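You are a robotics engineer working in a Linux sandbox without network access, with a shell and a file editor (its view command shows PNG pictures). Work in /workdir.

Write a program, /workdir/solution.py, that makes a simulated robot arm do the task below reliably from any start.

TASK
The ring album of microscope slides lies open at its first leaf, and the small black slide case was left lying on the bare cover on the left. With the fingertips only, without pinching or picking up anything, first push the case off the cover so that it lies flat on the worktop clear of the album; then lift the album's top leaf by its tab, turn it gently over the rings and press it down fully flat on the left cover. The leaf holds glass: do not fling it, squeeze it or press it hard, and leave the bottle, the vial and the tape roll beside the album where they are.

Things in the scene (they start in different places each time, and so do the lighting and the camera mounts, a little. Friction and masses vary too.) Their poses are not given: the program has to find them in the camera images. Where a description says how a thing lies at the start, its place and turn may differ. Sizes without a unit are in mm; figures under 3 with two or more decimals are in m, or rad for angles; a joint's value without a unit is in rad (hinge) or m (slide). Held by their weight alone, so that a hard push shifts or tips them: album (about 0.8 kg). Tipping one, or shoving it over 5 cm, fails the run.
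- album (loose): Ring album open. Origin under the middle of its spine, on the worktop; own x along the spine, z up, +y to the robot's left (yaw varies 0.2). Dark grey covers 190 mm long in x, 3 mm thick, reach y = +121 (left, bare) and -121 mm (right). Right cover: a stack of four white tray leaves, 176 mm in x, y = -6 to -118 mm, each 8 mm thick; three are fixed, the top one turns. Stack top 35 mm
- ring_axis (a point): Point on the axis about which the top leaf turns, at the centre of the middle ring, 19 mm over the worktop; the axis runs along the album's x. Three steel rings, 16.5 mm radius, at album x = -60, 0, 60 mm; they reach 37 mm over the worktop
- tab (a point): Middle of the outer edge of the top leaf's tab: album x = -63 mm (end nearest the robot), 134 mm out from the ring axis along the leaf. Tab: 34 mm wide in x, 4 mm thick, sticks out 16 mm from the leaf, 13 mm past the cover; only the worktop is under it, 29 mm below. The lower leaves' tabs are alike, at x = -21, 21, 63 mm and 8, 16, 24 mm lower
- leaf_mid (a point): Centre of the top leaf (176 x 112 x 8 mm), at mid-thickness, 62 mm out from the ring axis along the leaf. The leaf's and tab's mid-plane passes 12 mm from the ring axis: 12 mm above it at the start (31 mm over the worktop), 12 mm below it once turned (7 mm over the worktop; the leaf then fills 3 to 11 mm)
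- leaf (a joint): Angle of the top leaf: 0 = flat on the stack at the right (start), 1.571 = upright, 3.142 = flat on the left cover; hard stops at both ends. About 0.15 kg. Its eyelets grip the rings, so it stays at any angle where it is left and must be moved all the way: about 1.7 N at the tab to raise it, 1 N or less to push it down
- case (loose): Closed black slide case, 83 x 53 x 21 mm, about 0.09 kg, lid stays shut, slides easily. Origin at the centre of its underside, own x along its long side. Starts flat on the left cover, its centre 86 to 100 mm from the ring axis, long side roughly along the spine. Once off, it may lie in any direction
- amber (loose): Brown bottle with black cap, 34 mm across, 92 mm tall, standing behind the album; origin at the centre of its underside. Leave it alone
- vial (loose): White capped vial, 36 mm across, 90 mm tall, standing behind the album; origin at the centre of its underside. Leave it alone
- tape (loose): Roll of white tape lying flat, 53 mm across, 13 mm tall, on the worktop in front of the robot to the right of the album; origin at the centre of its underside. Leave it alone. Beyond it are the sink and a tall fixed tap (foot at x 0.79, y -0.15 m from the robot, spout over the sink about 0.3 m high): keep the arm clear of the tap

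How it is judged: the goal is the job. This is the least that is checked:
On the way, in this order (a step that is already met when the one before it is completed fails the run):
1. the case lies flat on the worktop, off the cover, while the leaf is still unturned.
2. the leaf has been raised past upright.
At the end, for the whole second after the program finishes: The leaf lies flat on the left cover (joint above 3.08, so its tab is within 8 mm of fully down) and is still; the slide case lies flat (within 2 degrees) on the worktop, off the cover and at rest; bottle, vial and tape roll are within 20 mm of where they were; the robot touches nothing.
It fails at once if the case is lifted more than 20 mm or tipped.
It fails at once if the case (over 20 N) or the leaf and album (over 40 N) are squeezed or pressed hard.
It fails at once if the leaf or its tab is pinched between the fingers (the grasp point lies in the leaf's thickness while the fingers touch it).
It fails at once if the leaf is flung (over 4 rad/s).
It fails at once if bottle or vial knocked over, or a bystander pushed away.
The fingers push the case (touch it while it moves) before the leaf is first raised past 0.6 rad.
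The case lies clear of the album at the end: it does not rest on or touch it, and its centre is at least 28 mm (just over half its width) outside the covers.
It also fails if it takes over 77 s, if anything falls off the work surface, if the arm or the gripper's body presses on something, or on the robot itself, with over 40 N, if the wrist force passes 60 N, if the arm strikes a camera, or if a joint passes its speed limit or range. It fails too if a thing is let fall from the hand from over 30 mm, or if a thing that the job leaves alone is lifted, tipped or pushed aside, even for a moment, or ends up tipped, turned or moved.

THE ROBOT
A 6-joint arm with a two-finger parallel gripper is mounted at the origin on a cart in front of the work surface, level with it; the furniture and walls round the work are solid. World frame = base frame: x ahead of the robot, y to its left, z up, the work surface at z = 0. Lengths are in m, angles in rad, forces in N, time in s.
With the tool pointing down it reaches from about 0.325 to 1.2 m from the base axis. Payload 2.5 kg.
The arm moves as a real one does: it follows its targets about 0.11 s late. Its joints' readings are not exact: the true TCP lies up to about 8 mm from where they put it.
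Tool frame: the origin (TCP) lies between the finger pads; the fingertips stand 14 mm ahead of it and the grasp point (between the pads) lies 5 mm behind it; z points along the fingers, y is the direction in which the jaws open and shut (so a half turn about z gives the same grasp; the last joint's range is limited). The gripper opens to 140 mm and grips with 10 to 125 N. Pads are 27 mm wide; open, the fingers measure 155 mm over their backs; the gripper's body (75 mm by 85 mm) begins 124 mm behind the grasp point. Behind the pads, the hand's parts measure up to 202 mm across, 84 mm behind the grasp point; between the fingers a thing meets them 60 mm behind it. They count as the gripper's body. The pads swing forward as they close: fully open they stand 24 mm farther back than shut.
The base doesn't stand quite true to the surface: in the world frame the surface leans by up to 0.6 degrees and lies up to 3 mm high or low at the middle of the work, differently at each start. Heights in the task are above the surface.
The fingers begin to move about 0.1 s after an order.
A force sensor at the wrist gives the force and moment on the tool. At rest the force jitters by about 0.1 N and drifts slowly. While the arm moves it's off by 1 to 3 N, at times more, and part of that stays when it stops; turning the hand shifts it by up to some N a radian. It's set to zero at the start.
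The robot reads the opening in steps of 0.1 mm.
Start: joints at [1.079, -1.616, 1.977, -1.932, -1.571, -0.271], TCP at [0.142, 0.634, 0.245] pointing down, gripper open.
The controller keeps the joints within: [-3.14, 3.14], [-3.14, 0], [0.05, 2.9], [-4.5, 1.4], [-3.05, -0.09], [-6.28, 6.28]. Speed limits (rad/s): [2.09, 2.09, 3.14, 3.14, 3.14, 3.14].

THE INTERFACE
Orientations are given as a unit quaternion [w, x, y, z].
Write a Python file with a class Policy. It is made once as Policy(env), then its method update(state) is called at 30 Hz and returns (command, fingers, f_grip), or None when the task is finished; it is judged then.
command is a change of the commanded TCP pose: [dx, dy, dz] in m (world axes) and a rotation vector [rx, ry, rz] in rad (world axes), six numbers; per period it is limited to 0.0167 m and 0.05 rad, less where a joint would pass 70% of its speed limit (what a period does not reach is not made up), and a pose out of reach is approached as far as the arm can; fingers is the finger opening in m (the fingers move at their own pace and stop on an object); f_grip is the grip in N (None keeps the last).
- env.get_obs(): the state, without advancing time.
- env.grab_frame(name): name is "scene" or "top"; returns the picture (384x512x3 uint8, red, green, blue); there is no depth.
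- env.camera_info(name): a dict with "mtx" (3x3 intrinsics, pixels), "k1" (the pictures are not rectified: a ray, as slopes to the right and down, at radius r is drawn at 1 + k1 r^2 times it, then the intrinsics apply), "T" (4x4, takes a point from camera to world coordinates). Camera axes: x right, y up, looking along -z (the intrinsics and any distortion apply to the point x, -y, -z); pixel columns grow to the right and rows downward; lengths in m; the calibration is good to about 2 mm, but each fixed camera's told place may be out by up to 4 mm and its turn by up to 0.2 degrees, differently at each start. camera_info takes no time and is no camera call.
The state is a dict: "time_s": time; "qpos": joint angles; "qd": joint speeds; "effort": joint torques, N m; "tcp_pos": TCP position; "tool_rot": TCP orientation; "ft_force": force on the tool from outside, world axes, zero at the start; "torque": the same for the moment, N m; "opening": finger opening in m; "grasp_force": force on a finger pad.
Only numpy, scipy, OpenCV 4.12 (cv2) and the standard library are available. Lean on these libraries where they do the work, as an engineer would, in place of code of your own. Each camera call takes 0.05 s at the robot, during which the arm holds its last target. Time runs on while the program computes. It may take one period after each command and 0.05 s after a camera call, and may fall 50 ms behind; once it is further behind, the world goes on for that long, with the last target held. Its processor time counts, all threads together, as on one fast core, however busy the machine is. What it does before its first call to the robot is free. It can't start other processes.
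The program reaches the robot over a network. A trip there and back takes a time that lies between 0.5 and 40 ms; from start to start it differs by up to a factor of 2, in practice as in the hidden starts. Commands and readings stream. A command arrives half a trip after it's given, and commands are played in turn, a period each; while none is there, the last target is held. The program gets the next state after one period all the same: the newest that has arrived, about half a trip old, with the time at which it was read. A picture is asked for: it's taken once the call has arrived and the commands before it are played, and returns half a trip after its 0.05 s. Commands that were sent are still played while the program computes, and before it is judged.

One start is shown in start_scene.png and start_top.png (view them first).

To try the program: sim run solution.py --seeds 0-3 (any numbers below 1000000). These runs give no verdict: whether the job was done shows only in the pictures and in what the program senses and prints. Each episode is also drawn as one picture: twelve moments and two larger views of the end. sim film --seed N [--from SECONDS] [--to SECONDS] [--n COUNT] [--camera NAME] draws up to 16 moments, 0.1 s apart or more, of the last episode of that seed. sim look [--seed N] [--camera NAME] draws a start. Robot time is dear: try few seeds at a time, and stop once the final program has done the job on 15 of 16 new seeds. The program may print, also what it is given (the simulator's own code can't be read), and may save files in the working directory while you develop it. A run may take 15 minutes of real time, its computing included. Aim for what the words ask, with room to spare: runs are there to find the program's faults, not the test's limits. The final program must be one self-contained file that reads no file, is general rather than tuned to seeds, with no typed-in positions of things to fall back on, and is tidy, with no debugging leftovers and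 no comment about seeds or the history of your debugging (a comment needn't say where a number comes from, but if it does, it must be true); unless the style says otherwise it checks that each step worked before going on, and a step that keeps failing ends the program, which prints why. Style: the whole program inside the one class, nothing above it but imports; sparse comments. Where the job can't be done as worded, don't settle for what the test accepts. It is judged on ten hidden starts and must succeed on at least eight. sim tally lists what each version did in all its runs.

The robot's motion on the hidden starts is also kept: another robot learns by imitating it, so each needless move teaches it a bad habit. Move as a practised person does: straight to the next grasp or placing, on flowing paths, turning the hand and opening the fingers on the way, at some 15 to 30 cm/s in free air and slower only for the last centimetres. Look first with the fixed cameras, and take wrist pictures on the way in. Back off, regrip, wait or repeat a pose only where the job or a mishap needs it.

View /workdir/start_scene.png

View /workdir/start_top.png

```bash
cd /workdir; ls -la; sim --help; sim run --help; sim look --help; sim film --help; nproc; python3 -c "import matplotlib"
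```

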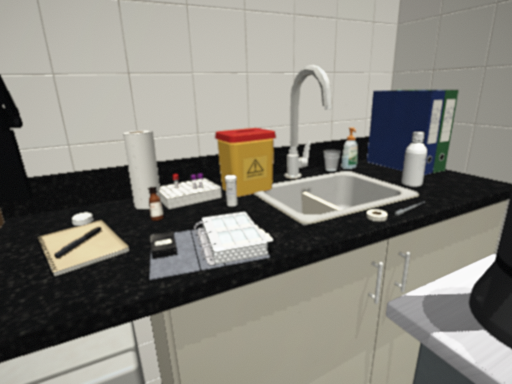

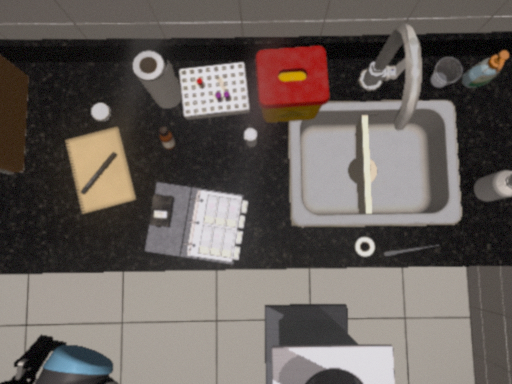

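```text
total 560
drwxr-xr-x  3 agent agent   4096 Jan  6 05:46 .
drwxr-xr-x 23 root  root    4096 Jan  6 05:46 ..
drwxr-xr-x  2 agent agent   4096 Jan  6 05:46 pics
-rw-r--r--  1 agent agent 246670 Jan  1  1970 start_scene.png
-rw-r--r--  1 agent agent 309724 Jan  1  1970 start_top.png
usage: sim [-h] {run,look,film,tally} ...

positional arguments:
  {run,look,film,tally}

options:
  -h, --help            show this help message and exit
usage: sim run [-h] [--seeds SEEDS] [--film] program

positional arguments:
  program

options:
  -h, --help     show this help message and exit
  --seeds SEEDS
  --film
usage: sim look [-h] [--seed SEED] [--camera CAMERA]

options:
  -h, --help       show this help message and exit
  --seed SEED
  --camera CAMERA
usage: sim film [-h] [--seed SEED] [--from START] [--to STOP] [--n N]
                [--camera CAMERA]

options:
  -h, --help       show this help message and exit
  --seed SEED
  --from START
  --to STOP
  --n N
  --camera CAMERA
4
Traceback (most recent call last):
  File "<string>", line 1, in <module>
    import matplotlib
ModuleNotFoundError: No module named 'matplotlib'
```

```bash
cd /workdir; mkdir -p d; cat > grab.py <<'E'
import numpy as np, cv2, pickle, os, glob
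class Policy:
    def __init__(s, env):
        d={n:(env.grab_frame(n),env.camera_info(n)) for n in('scene','top')}
        d['obs']=env.get_obs()
        k=len(glob.glob('/workdir/d/s*.pkl'))
        import time
        pickle.dump(d,open('/workdir/d/s%d.pkl'%(time.time()*1000),'wb'))
        print(d['scene'][1],d['top'][1],d['obs'])
    def update(s,st): return None
E
sim run grab.py --seeds 0-1; ls d pics; sim look --seed 2 --camera top; ls pics
```

```text
seed 0: ran (1.48 s)
  peaks (forces smoothed over 0.04 s; joint_speed as a share of its limit): {'wrist_N': 0.03, 'joint_speed': 0.0}
  printed:
    {'mtx': array([[308.79156842,   0.        , 256.9471096 ],
           [  0.        , 308.79156842, 193.1716129 ],
           [  0.        ,   0.        ,   1.        ]]), 'k1': -0.01682517451082748, 'T': array([[-0.45427624,  0.29349578, -0.84112622, -0.14719552],
           [-0.89030062, -0.18304813,  0.41696306,  0.51772339],
           [-0.03158969,  0.93827161,  0.34445389,  0.33681158],
           [ 0.        ,  0.        ,  0.        ,  1.        ]])} {'mtx': array([[502.59073914,   0.        , 264.18402229],
           [  0.        , 502.59073914, 191.01233386],
           [  0.        ,   0.        ,   1.        ]]), 'k1': 0.04423850019381594, 'T': array([[ 0.00406978,  0.9922437 , -0.12424122,  0.41723648],
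           [-0.99998581,  0.00361102, -0.00391744,  0.19897698],
           [-0.00343841,  0.1242554 ,  0.99224431,  1.35862941],
           [ 0.        ,  0.        ,  0.        ,  1.        ]])} {'time_s': 0.1667, 'qpos': array([ 1.07906032, -1.61628531,  1.97738647, -1.93188096, -1.57080771,
           -0.27099578]), 'qd': array([ 0.00016052, -0.00023364,  0.00070638, -0.00036563, -0.00071464,
           -0.00059836]), 'effort': array([ 3.94501379e-02, -4.06079245e+01, -4.44324984e+01, -4.23262754e+00,
           -1.30778856e-02,  5.89097315e-03]), 'tcp_pos': array([0.14232918, 0.63424106, 0.24521098]), 'tool_rot': array([ 8.48063954e-06,  7.80689422e-01,  6.24919216e-01, -5.35743674e-06]), 'ft_force': array([0.10201265, 0.02171306, 0.00047836]), 'torque': array([-0.00071801, -0.00162951, -0.00391861]), 'grasp_force': 0.0, 'opening': 0.140014}
seed 1: ran (1.47 s)
  peaks (forces smoothed over 0.04 s; joint_speed as a share of its limit): {'wrist_N': 0.02, 'joint_speed': 0.0}
  printed:
    {'mtx': array([[308.79156842,   0.        , 256.9471096 ],
           [  0.        , 308.79156842, 193.1716129 ],
           [  0.        ,   0.        ,   1.        ]]), 'k1': -0.01682517451082748, 'T': array([[-4.22304821e-01,  3.19166243e-01, -8.48405297e-01,
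            -1.29136553e-01],
           [-9.06453725e-01, -1.49244016e-01,  3.95054259e-01,
             5.37578916e-01],
           [-5.31430441e-04,  9.35873460e-01,  3.52335898e-01,
             3.42243480e-01],
           [ 0.00000000e+00,  0.00000000e+00,  0.00000000e+00,
             1.00000000e+00]])} {'mtx': array([[502.59073914,   0.        , 264.18402229],
           [  0.        , 502.59073914, 191.01233386],
           [  0.        ,   0.        ,   1.        ]]), 'k1': 0.04423850019381594, 'T': array([[-0.01924634,  0.99561649, -0.09152806,  0.43045832],
           [-0.99979207, -0.01854819,  0.00847229,  0.19583451],
           [ 0.00673748,  0.09167209,  0.99576646,  1.35402843],
           [ 0.        ,  0.        ,  0.        ,  1.        ]])} {'time_s': 0.15, 'qpos': array([ 1.07900573, -1.61629198,  1.97740273, -1.93190619, -1.57077825,
           -0.27101463]), 'qd': array([ 5.99601725e-04, -1.44551725e-04, -2.93386228e-05, -1.12851854e-04,
           -9.01327647e-04, -2.17378234e-04]), 'effort': array([-4.41606905e-01, -3.98632376e+01, -4.45965360e+01, -4.25551009e+00,
           -2.55363810e-02, -3.09731875e-03]), 'tcp_pos': array([0.14235453, 0.63423758, 0.24520755]), 'tool_rot': array([-8.13778839e-06,  7.80700591e-01,  6.24905263e-01, -3.96355904e-06]), 'ft_force': array([ 0.06129305, -0.01204278,  0.01604146]), 'torque': array([-5.14348522e-03, -9.82638216e-05, -2.86689505e-03]), 'grasp_force': 0.0, 'opening': 0.140014}
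2 run
d:
s1799214421609.pkl
s1799214421639.pkl

pics:
picture: /workdir/pics/look_1.png
look_1.png
```

```bash
cd /workdir; sed -i '/print(/d' grab.py; sim run grab.py --seeds 2-11 | tail -3; cat > v.py <<'E'
import pickle,glob,cv2,numpy as np
fs=sorted(glob.glob('d/s*.pkl'))
def proj(c,P):
    P=np.asarray(P,float);T=c['T'];q=(P-T[:3,3])@T[:3,:3]
    u=np.stack([q[...,0],-q[...,1]],-1)/-q[...,2:3]
    u=u*(1+c['k1']*(u**2).sum(-1,keepdims=True))
    return u*c['mtx'][[0,1],[0,1]]+c['mtx'][:2,2]
def ortho(im,c,z,x0=.3,x1=.9,y0=0,y1=.7,r=.001):
    X,Y=np.meshgrid(np.arange(x1,x0,-r),np.arange(y1,y0,-r),indexing='ij')
    uv=proj(c,np.stack([X,Y,X*0+z],-1)).astype('f4')
    return cv2.remap(im,uv[...,0],uv[...,1],cv2.INTER_CUBIC)
if __name__=='__main__':
    L=[]
    for f in fs:
        d=pickle.load(open(f,'rb'));im,c=d['top']
        o=ortho(im,c,0,r=.00125);L.append((255*(o/255)**.7).astype('u1'))
    cv2.imwrite('a.png',np.vstack([np.hstack(L[i:i+3]) for i in range(0,12,3)])[...,::-1])
    L=[]
    for f in fs[:4]:
        d=pickle.load(open(f,'rb'))
        im,c=d['top'];a=cv2.resize(im[130:300,110:300],None,fx=4,fy=4,interpolation=cv2.INTER_CUBIC)
        im,c=d['scene'];b=cv2.resize(im[150:320,110:330],None,fx=4,fy=4,interpolation=cv2.INTER_CUBIC)
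        L.append(np.hstack([a,b]))
    cv2.imwrite('b.png',np.vstack(L[:2])[...,::-1]);cv2.imwrite('c.png',np.vstack(L[2:])[...,::-1])
E
python3 v.py
```

View /workdir/a.png

View /workdir/b.png

```text
seed 11: ran (1.48 s)
  peaks (forces smoothed over 0.04 s; joint_speed as a share of its limit): {'wrist_N': 0.03, 'joint_speed': 0.0}
10 run
```

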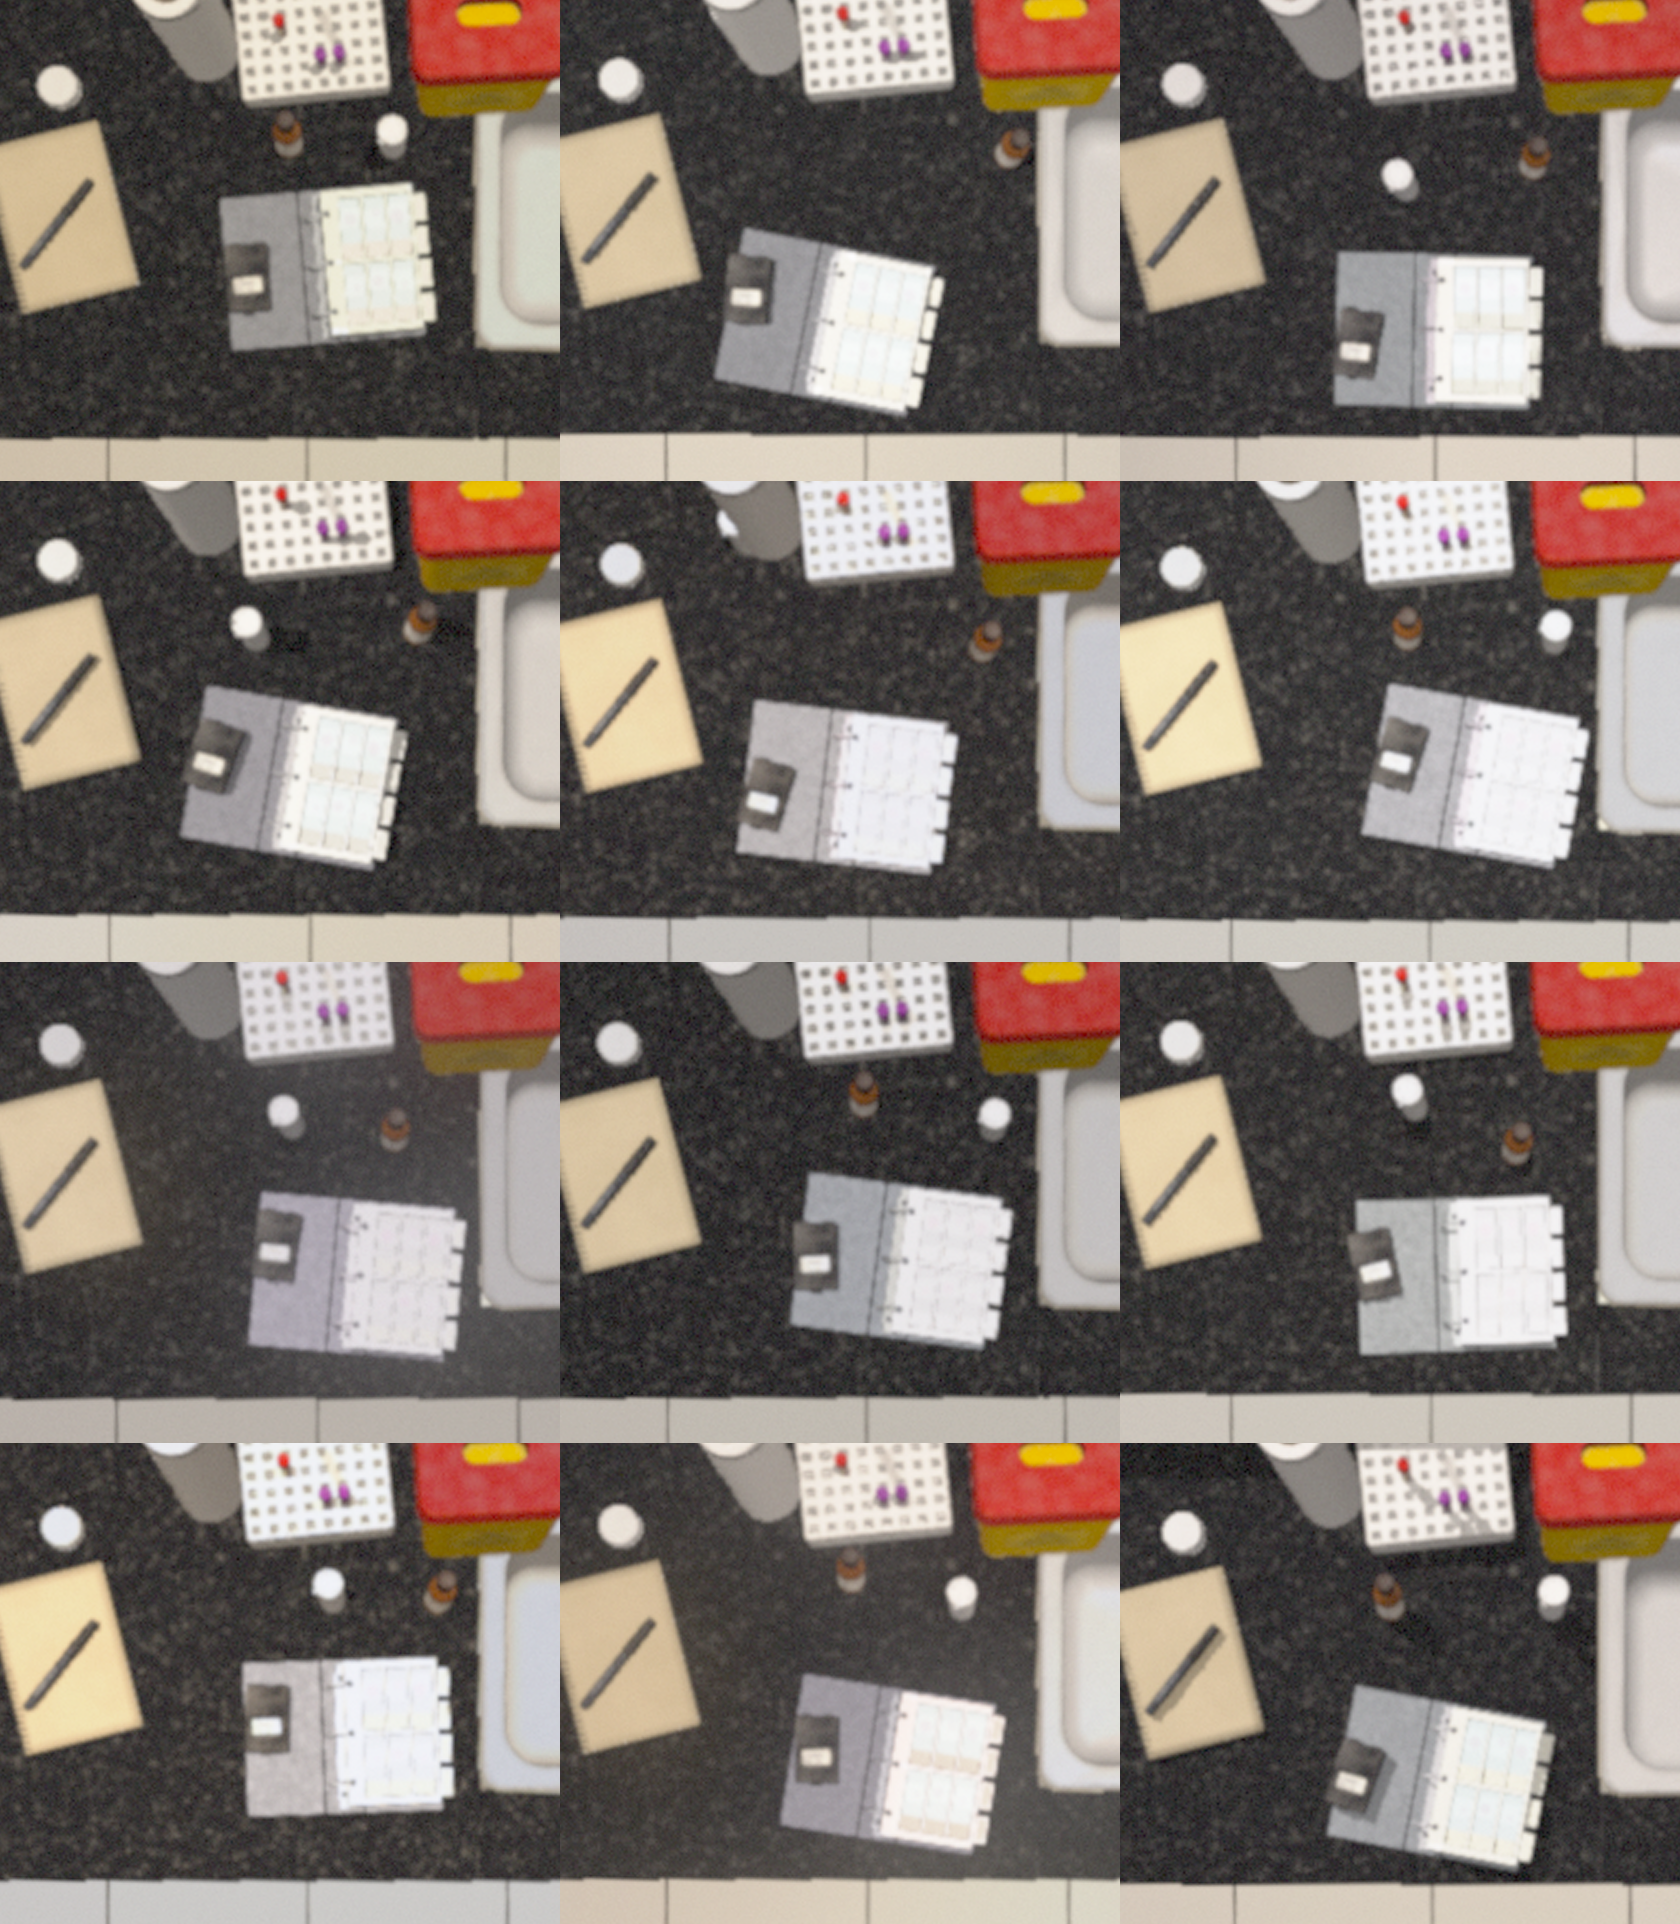

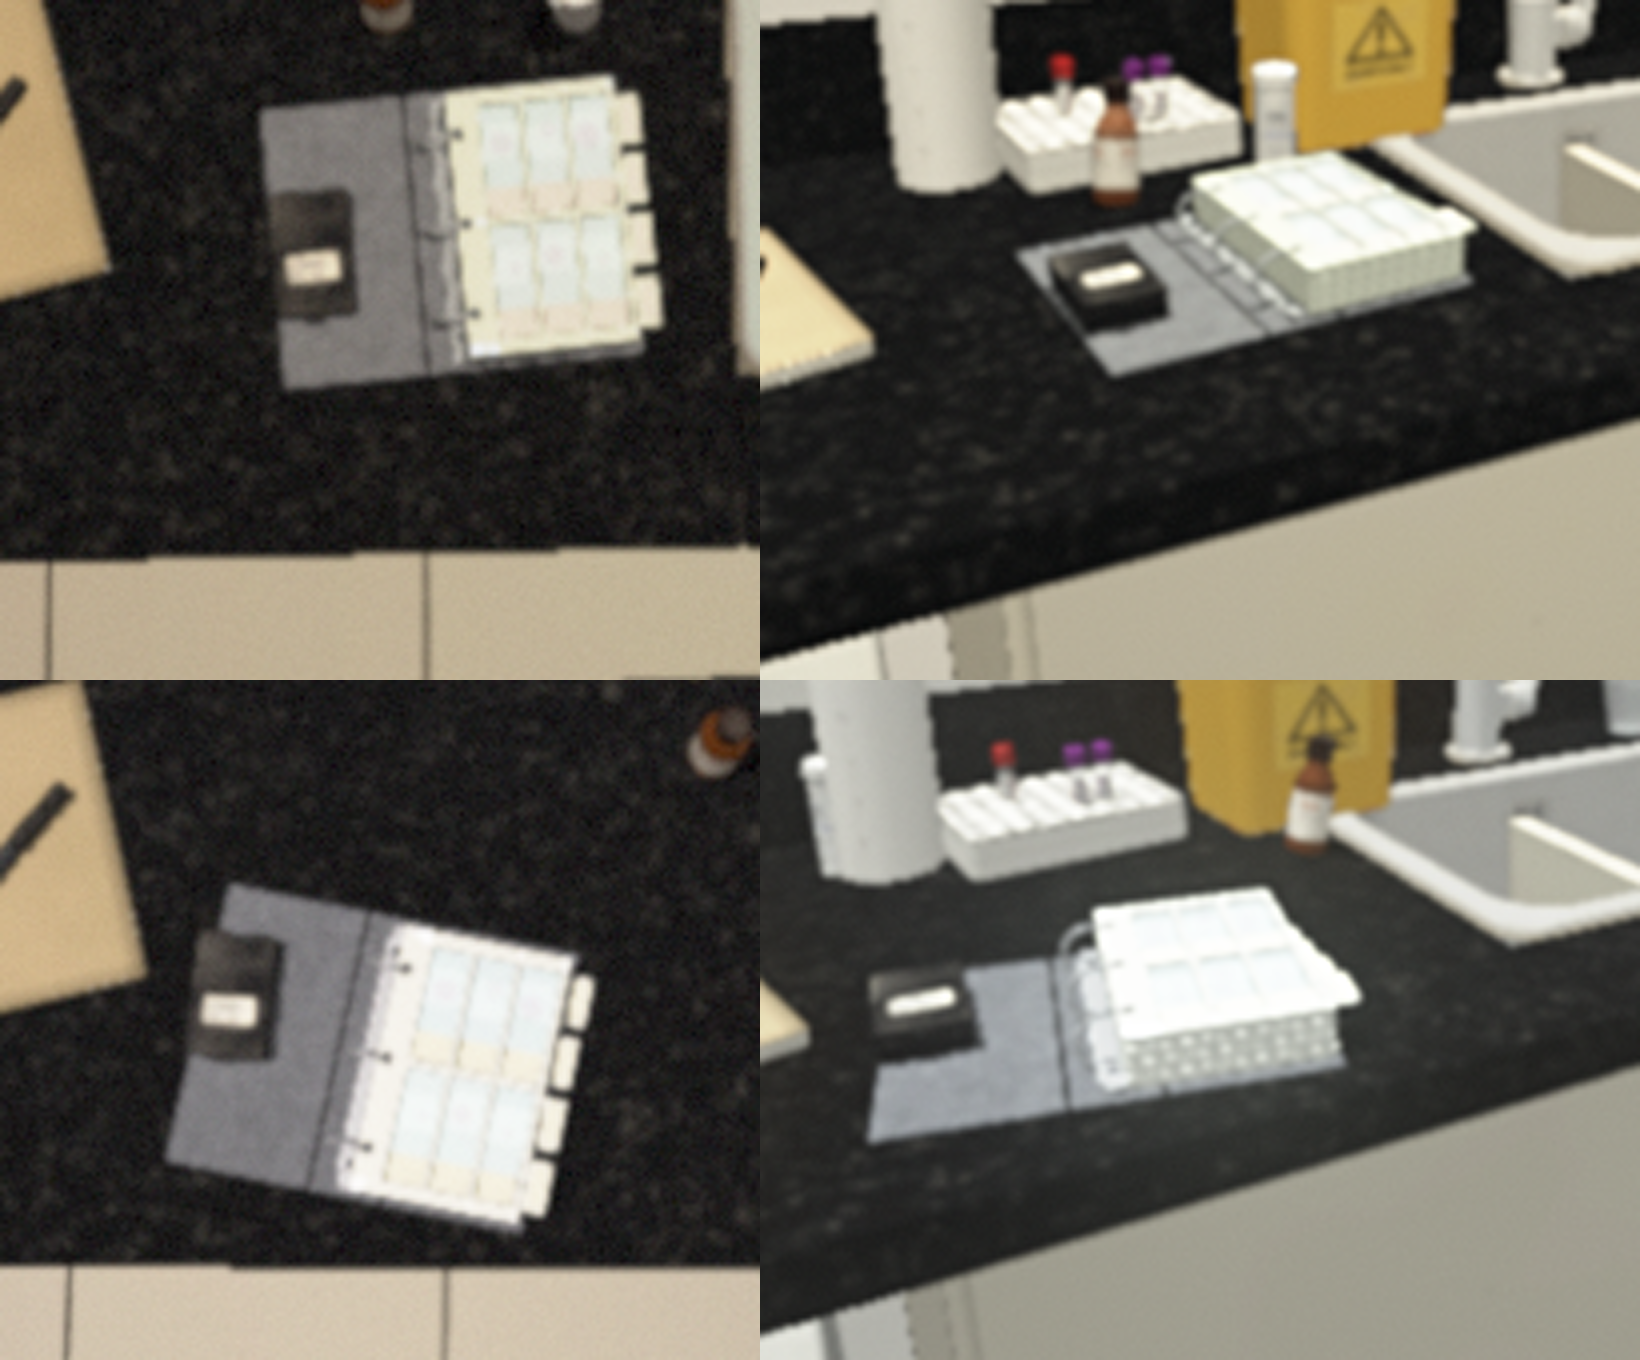

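```bash
cd /workdir; cat > per.py <<'E'
import cv2
import numpy as np
from scipy.optimize import least_squares
from scipy.special import expit
from scipy.spatial.transform import Rotation


class Per:
    @staticmethod
    def place(pose, pts):
        c, s = np.cos(pose[2]), np.sin(pose[2])
        out = np.array(pts, float)
        out[..., :2] = out[..., :2] @ np.array([[c, s], [-s, c]]) + pose[:2]
        return out

    @staticmethod
    def local(pose, pts):
        c, s = np.cos(pose[2]), np.sin(pose[2])
        out = np.array(pts, float)
        out[..., :2] = (out[..., :2] - pose[:2]) @ np.array([[c, -s], [s, c]])
        return out

    @staticmethod
    def box(x0, x1, y0, y1, *zs):
        return np.array([(x, y, z) for z in zs for x, y in ((x0, y0), (x1, y0), (x1, y1), (x0, y1))]) / 1000

    @staticmethod
    def project(cam, pts):
        q = (pts - cam["T"][:3, 3]) @ cam["T"][:3, :3]
        ray = q[..., :2] * [1, -1] / -q[..., 2:]
        ray = ray * (1 + cam["k1"] * (ray ** 2).sum(-1, keepdims=True))
        return ray * np.diag(cam["mtx"])[:2] + cam["mtx"][:2, 2]

    def plan_view(self, img, cam, pose, xs, ys, z):
        grid = np.stack(np.meshgrid(xs, ys, [z], indexing="ij"), -1)[:, :, 0]
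        uv = self.project(cam, self.place(pose, grid)).astype(np.float32)
        return cv2.remap(img, uv, None, cv2.INTER_LINEAR)

    def album_parts(self, pose):
        parts = [self.box(-95, 95, -121, 121, 3), self.box(-88, 88, -8, 10, 5)]
        parts += [self.box(46 - 42 * i, 80 - 42 * i, -134, -118, 5 + 8 * i, 9 + 8 * i) for i in range(3)]
        parts += [self.box(-88, 88, -118, -6, 3, 35), self.box(-80, -46, -134, -116, 29, 33), self.box(-88, 88, -118, -6, 35)]
        return [self.place(pose, p) for p in parts]

    def case_parts(self, pose, z, label):
        lx,ly,a,b=label*1000
        parts = [self.box(-41.5, 41.5, -26.5, 26.5, z, z + 21), self.box(-41.5, 41.5, -26.5, 26.5, z + 21),
                 self.box(lx-a, lx+a, ly-b, ly+b, z + 21)]
        return [self.place(pose, p) for p in parts]

    def fit(self, img, cam, model, guess, scale):
        def outlines(p):
            uvs = [self.project(cam, part).astype(np.float32) for part in model(p)]
            return [cv2.convexHull(uv)[:, 0].astype(float) for uv in uvs]

        def residual(p):
            cover = np.ones((1, len(pix)))
            for hull in outlines(p):
                edge = np.roll(hull, -1, 0) - hull
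                normal = edge[:, ::-1] * [-1, 1] / np.linalg.norm(edge, axis=1, keepdims=True)
                alpha = expit((normal @ pix.T - (normal * hull).sum(1)[:, None]).min(0) / 0.45)
                cover = np.vstack([cover * (1 - alpha), alpha])
            shades = np.linalg.solve(cover @ cover.T + 1e-3 * np.eye(len(cover)), cover @ seen)
            self.dbg=(pix,shades@cover,shades)
            return shades @ cover - seen

        guess = np.array(guess, float)
        for width in (7, 5):
            band = np.zeros(img.shape, np.uint8)
            cv2.polylines(band, [np.rint(h).astype(np.int32) for h in outlines(guess)], True, 1, width)
            pix, seen = np.argwhere(band)[:, ::-1].astype(float), img[band > 0]
            step = least_squares(lambda d: residual(guess + (d - 1) * scale), np.ones(len(guess)), diff_step=0.02,
                                 loss="soft_l1", f_scale=12, xtol=1e-2, max_nfev=12)
            guess += (step.x - 1) * scale
        return guess, 1 - np.var(step.fun) / np.var(seen)

    def find_album(self, img, cam):
        res=0.004
        xs, ys = np.arange(0.2, 0.95, res), np.arange(-0.3, 0.8, res)
        template = np.zeros((58, 73), np.float32)
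        template[5:53, 38:68] = 0.5
        template[7:51, 5:36] = 1
        best = (-1, None)
        for yaw in np.arange(-0.36, 0.37, 0.06):
            view = self.plan_view(img, cam, np.array([0, 0, yaw]), xs, ys, 0.015)
            _, score, _, (j, i) = cv2.minMaxLoc(cv2.matchTemplate(view, template, cv2.TM_CCOEFF_NORMED))
            if score > best[0]:
                best = (score, np.append(self.place([0, 0, yaw], [xs[i] + 28.5 * res, ys[j] + 37 * res]), yaw))
        return best

    def find_label(self, img, cam, album, xs, ys, z):
        view = self.plan_view(img, cam, album, xs, ys, z)
        template = np.zeros((17, 25), np.float32)
        template[4:13, 4:21] = 1
        _, score, _, (j, i) = cv2.minMaxLoc(cv2.matchTemplate(view, template, cv2.TM_CCOEFF_NORMED))
        return score,self.place(album, [xs[i + 8], ys[j + 12]])
E
cat > t.py <<'E'
from per import *
import glob,pickle,time
np.set_printoptions(precision=4,suppress=True,linewidth=160)
P=Per();L=[]
for f in sorted(glob.glob('d/s*.pkl')):
    d=pickle.load(open(f,'rb'));im,c=d['top'];g=im.mean(2).astype('f4')
    t=time.process_time()
    s,a=P.find_album(g,c)
    s2,l=P.find_label(g,c,a,np.arange(-.1,.1,.002),np.arange(.05,.15,.002),.024)
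    cs=np.append(P.place(np.append(l,a[2]),[.012,0]),a[2])
    m=lambda p:P.album_parts(p[:3])+P.case_parts(p[3:6],3,p[6:])
    sc=np.array([.002,.002,.02,.002,.002,.04,.002,.002,.002,.002])
    p,q=P.fit(g,c,m,np.r_[a,cs,-.012,0,.009,.017],sc)
    dbg=[(g,P.dbg)]
    im2,c2=d['scene'];g2=im2.mean(2).astype('f4')
    p2,q2=P.fit(g2,c2,lambda x:m(np.r_[x,p[6:]]),p[:6],sc[:6]);dbg.append((g2,P.dbg))
    print('%.2f %.2f %.2f %.2f'%(s,s2,q,q2),p[:3],P.local(p[:3],p[3:5]),round(p[5]-p[2],3),p[6:],(p2[:3]-p[:3]),P.local(p2[:3],p2[3:5]),round(p2[5]-p2[2],3),round(time.process_time()-t,2))
    row=[]
    for g,(pix,v,sh) in dbg:
        pix=pix.astype(int);r=g.copy();r[pix[:,1],pix[:,0]]=v;e=g*0+128;e[pix[:,1],pix[:,0]]=128+v-g[pix[:,1],pix[:,0]]
        x,y=pix.min(0)-3
        row+=[k[y:y+100,x:x+135] for k in(g,r,e)]
    L.append(np.hstack(row))
cv2.imwrite('a.png',cv2.resize(np.vstack(L[:7]).clip(0,255),None,fx=2.4,fy=2.4))
E
OMP_NUM_THREADS=1 python3 t.py
```

View /workdir/a.png

```text
0.89 0.90 0.97 0.90 [0.5672 0.2967 0.0858] [-0.0086  0.093 ] -0.019 [-0.0086 -0.0011  0.01    0.0177] [-0.0016 -0.0024  0.0074] [-0.0067  0.092 ] -0.095 0.34
0.85 0.89 0.97 0.95 [ 0.4973  0.368  -0.1976] [0.0202 0.0973] 0.124 [-0.0098  0.0026  0.01    0.0177] [-0.0004 -0.0052 -0.0021] [0.0238 0.0989] 0.101 0.36
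0.87 0.90 0.97 0.91 [ 0.487   0.3084 -0.0263] [-0.0193  0.0897] -0.127 [-0.0106  0.0022  0.01    0.0176] [-0.0056  0.0072  0.003 ] [-0.0169  0.0903] -0.18 0.36
0.84 0.88 0.97 0.96 [ 0.529   0.3377 -0.1733] [0.0076 0.0886] -0.148 [-0.0103  0.0082  0.0102  0.0179] [-0.0123  0.0046 -0.0001] [0.0124 0.0882] -0.083 0.47
0.85 0.88 0.97 0.90 [ 0.5173  0.3467 -0.1162] [-0.0217  0.0885] -0.17 [-0.0104  0.0028  0.01    0.0177] [ 0.0031  0.0021 -0.0012] [-0.0178  0.091 ] -0.16 0.38
0.84 0.88 0.97 0.80 [ 0.5316  0.2613 -0.1787] [0.0085 0.0894] -0.118 [-0.0099  0.0022  0.01    0.0177] [ 0.0097 -0.0039  0.02  ] [0.0108 0.0927] -0.147 0.42
0.85 0.89 0.97 0.81 [ 0.5072  0.2597 -0.0851] [0.0284 0.0963] -0.057 [-0.0088 -0.0006  0.0097  0.0175] [ 0.0101 -0.0026  0.0177] [0.0318 0.0977] -0.125 0.38
0.87 0.88 0.97 0.89 [ 0.5263  0.2792 -0.1311] [-0.0087  0.0966] 0.143 [-0.0092  0.0022  0.0099  0.0176] [-0.006   0.0004 -0.0108] [-0.0056  0.1001] 0.149 0.31
0.87 0.86 0.97 0.87 [0.5098 0.2805 0.0341] [0.0128 0.0996] 0.171 [-0.0083 -0.0012  0.01    0.0176] [-0.0089 -0.0001  0.0124] [0.0149 0.1017] 0.159 0.37
0.84 0.90 0.97 0.85 [0.5334 0.2718 0.0353] [0.0229 0.0905] -0.045 [-0.0096  0.0013  0.0101  0.0178] [0.0053 0.0004 0.0089] [0.0266 0.0916] -0.088 0.35
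0.86 0.86 0.98 0.93 [ 0.4984  0.2893 -0.1563] [0.0038 0.0884] 0.142 [-0.0098  0.0004  0.0099  0.0178] [ 0.0058 -0.0036  0.005 ] [0.0071 0.091 ] 0.134 0.5
0.85 0.89 0.97 0.95 [ 0.4812  0.3046 -0.1898] [-0.0196  0.0925] -0.118 [-0.0077  0.0062  0.01    0.0175] [-0.006   0.0057  0.0114] [-0.0187  0.0928] -0.022 0.88
[ WARN:0@5.630] global loadsave.cpp:1063 imwrite_ Unsupported depth image for selected encoder is fallbacked to CV_8U.
```

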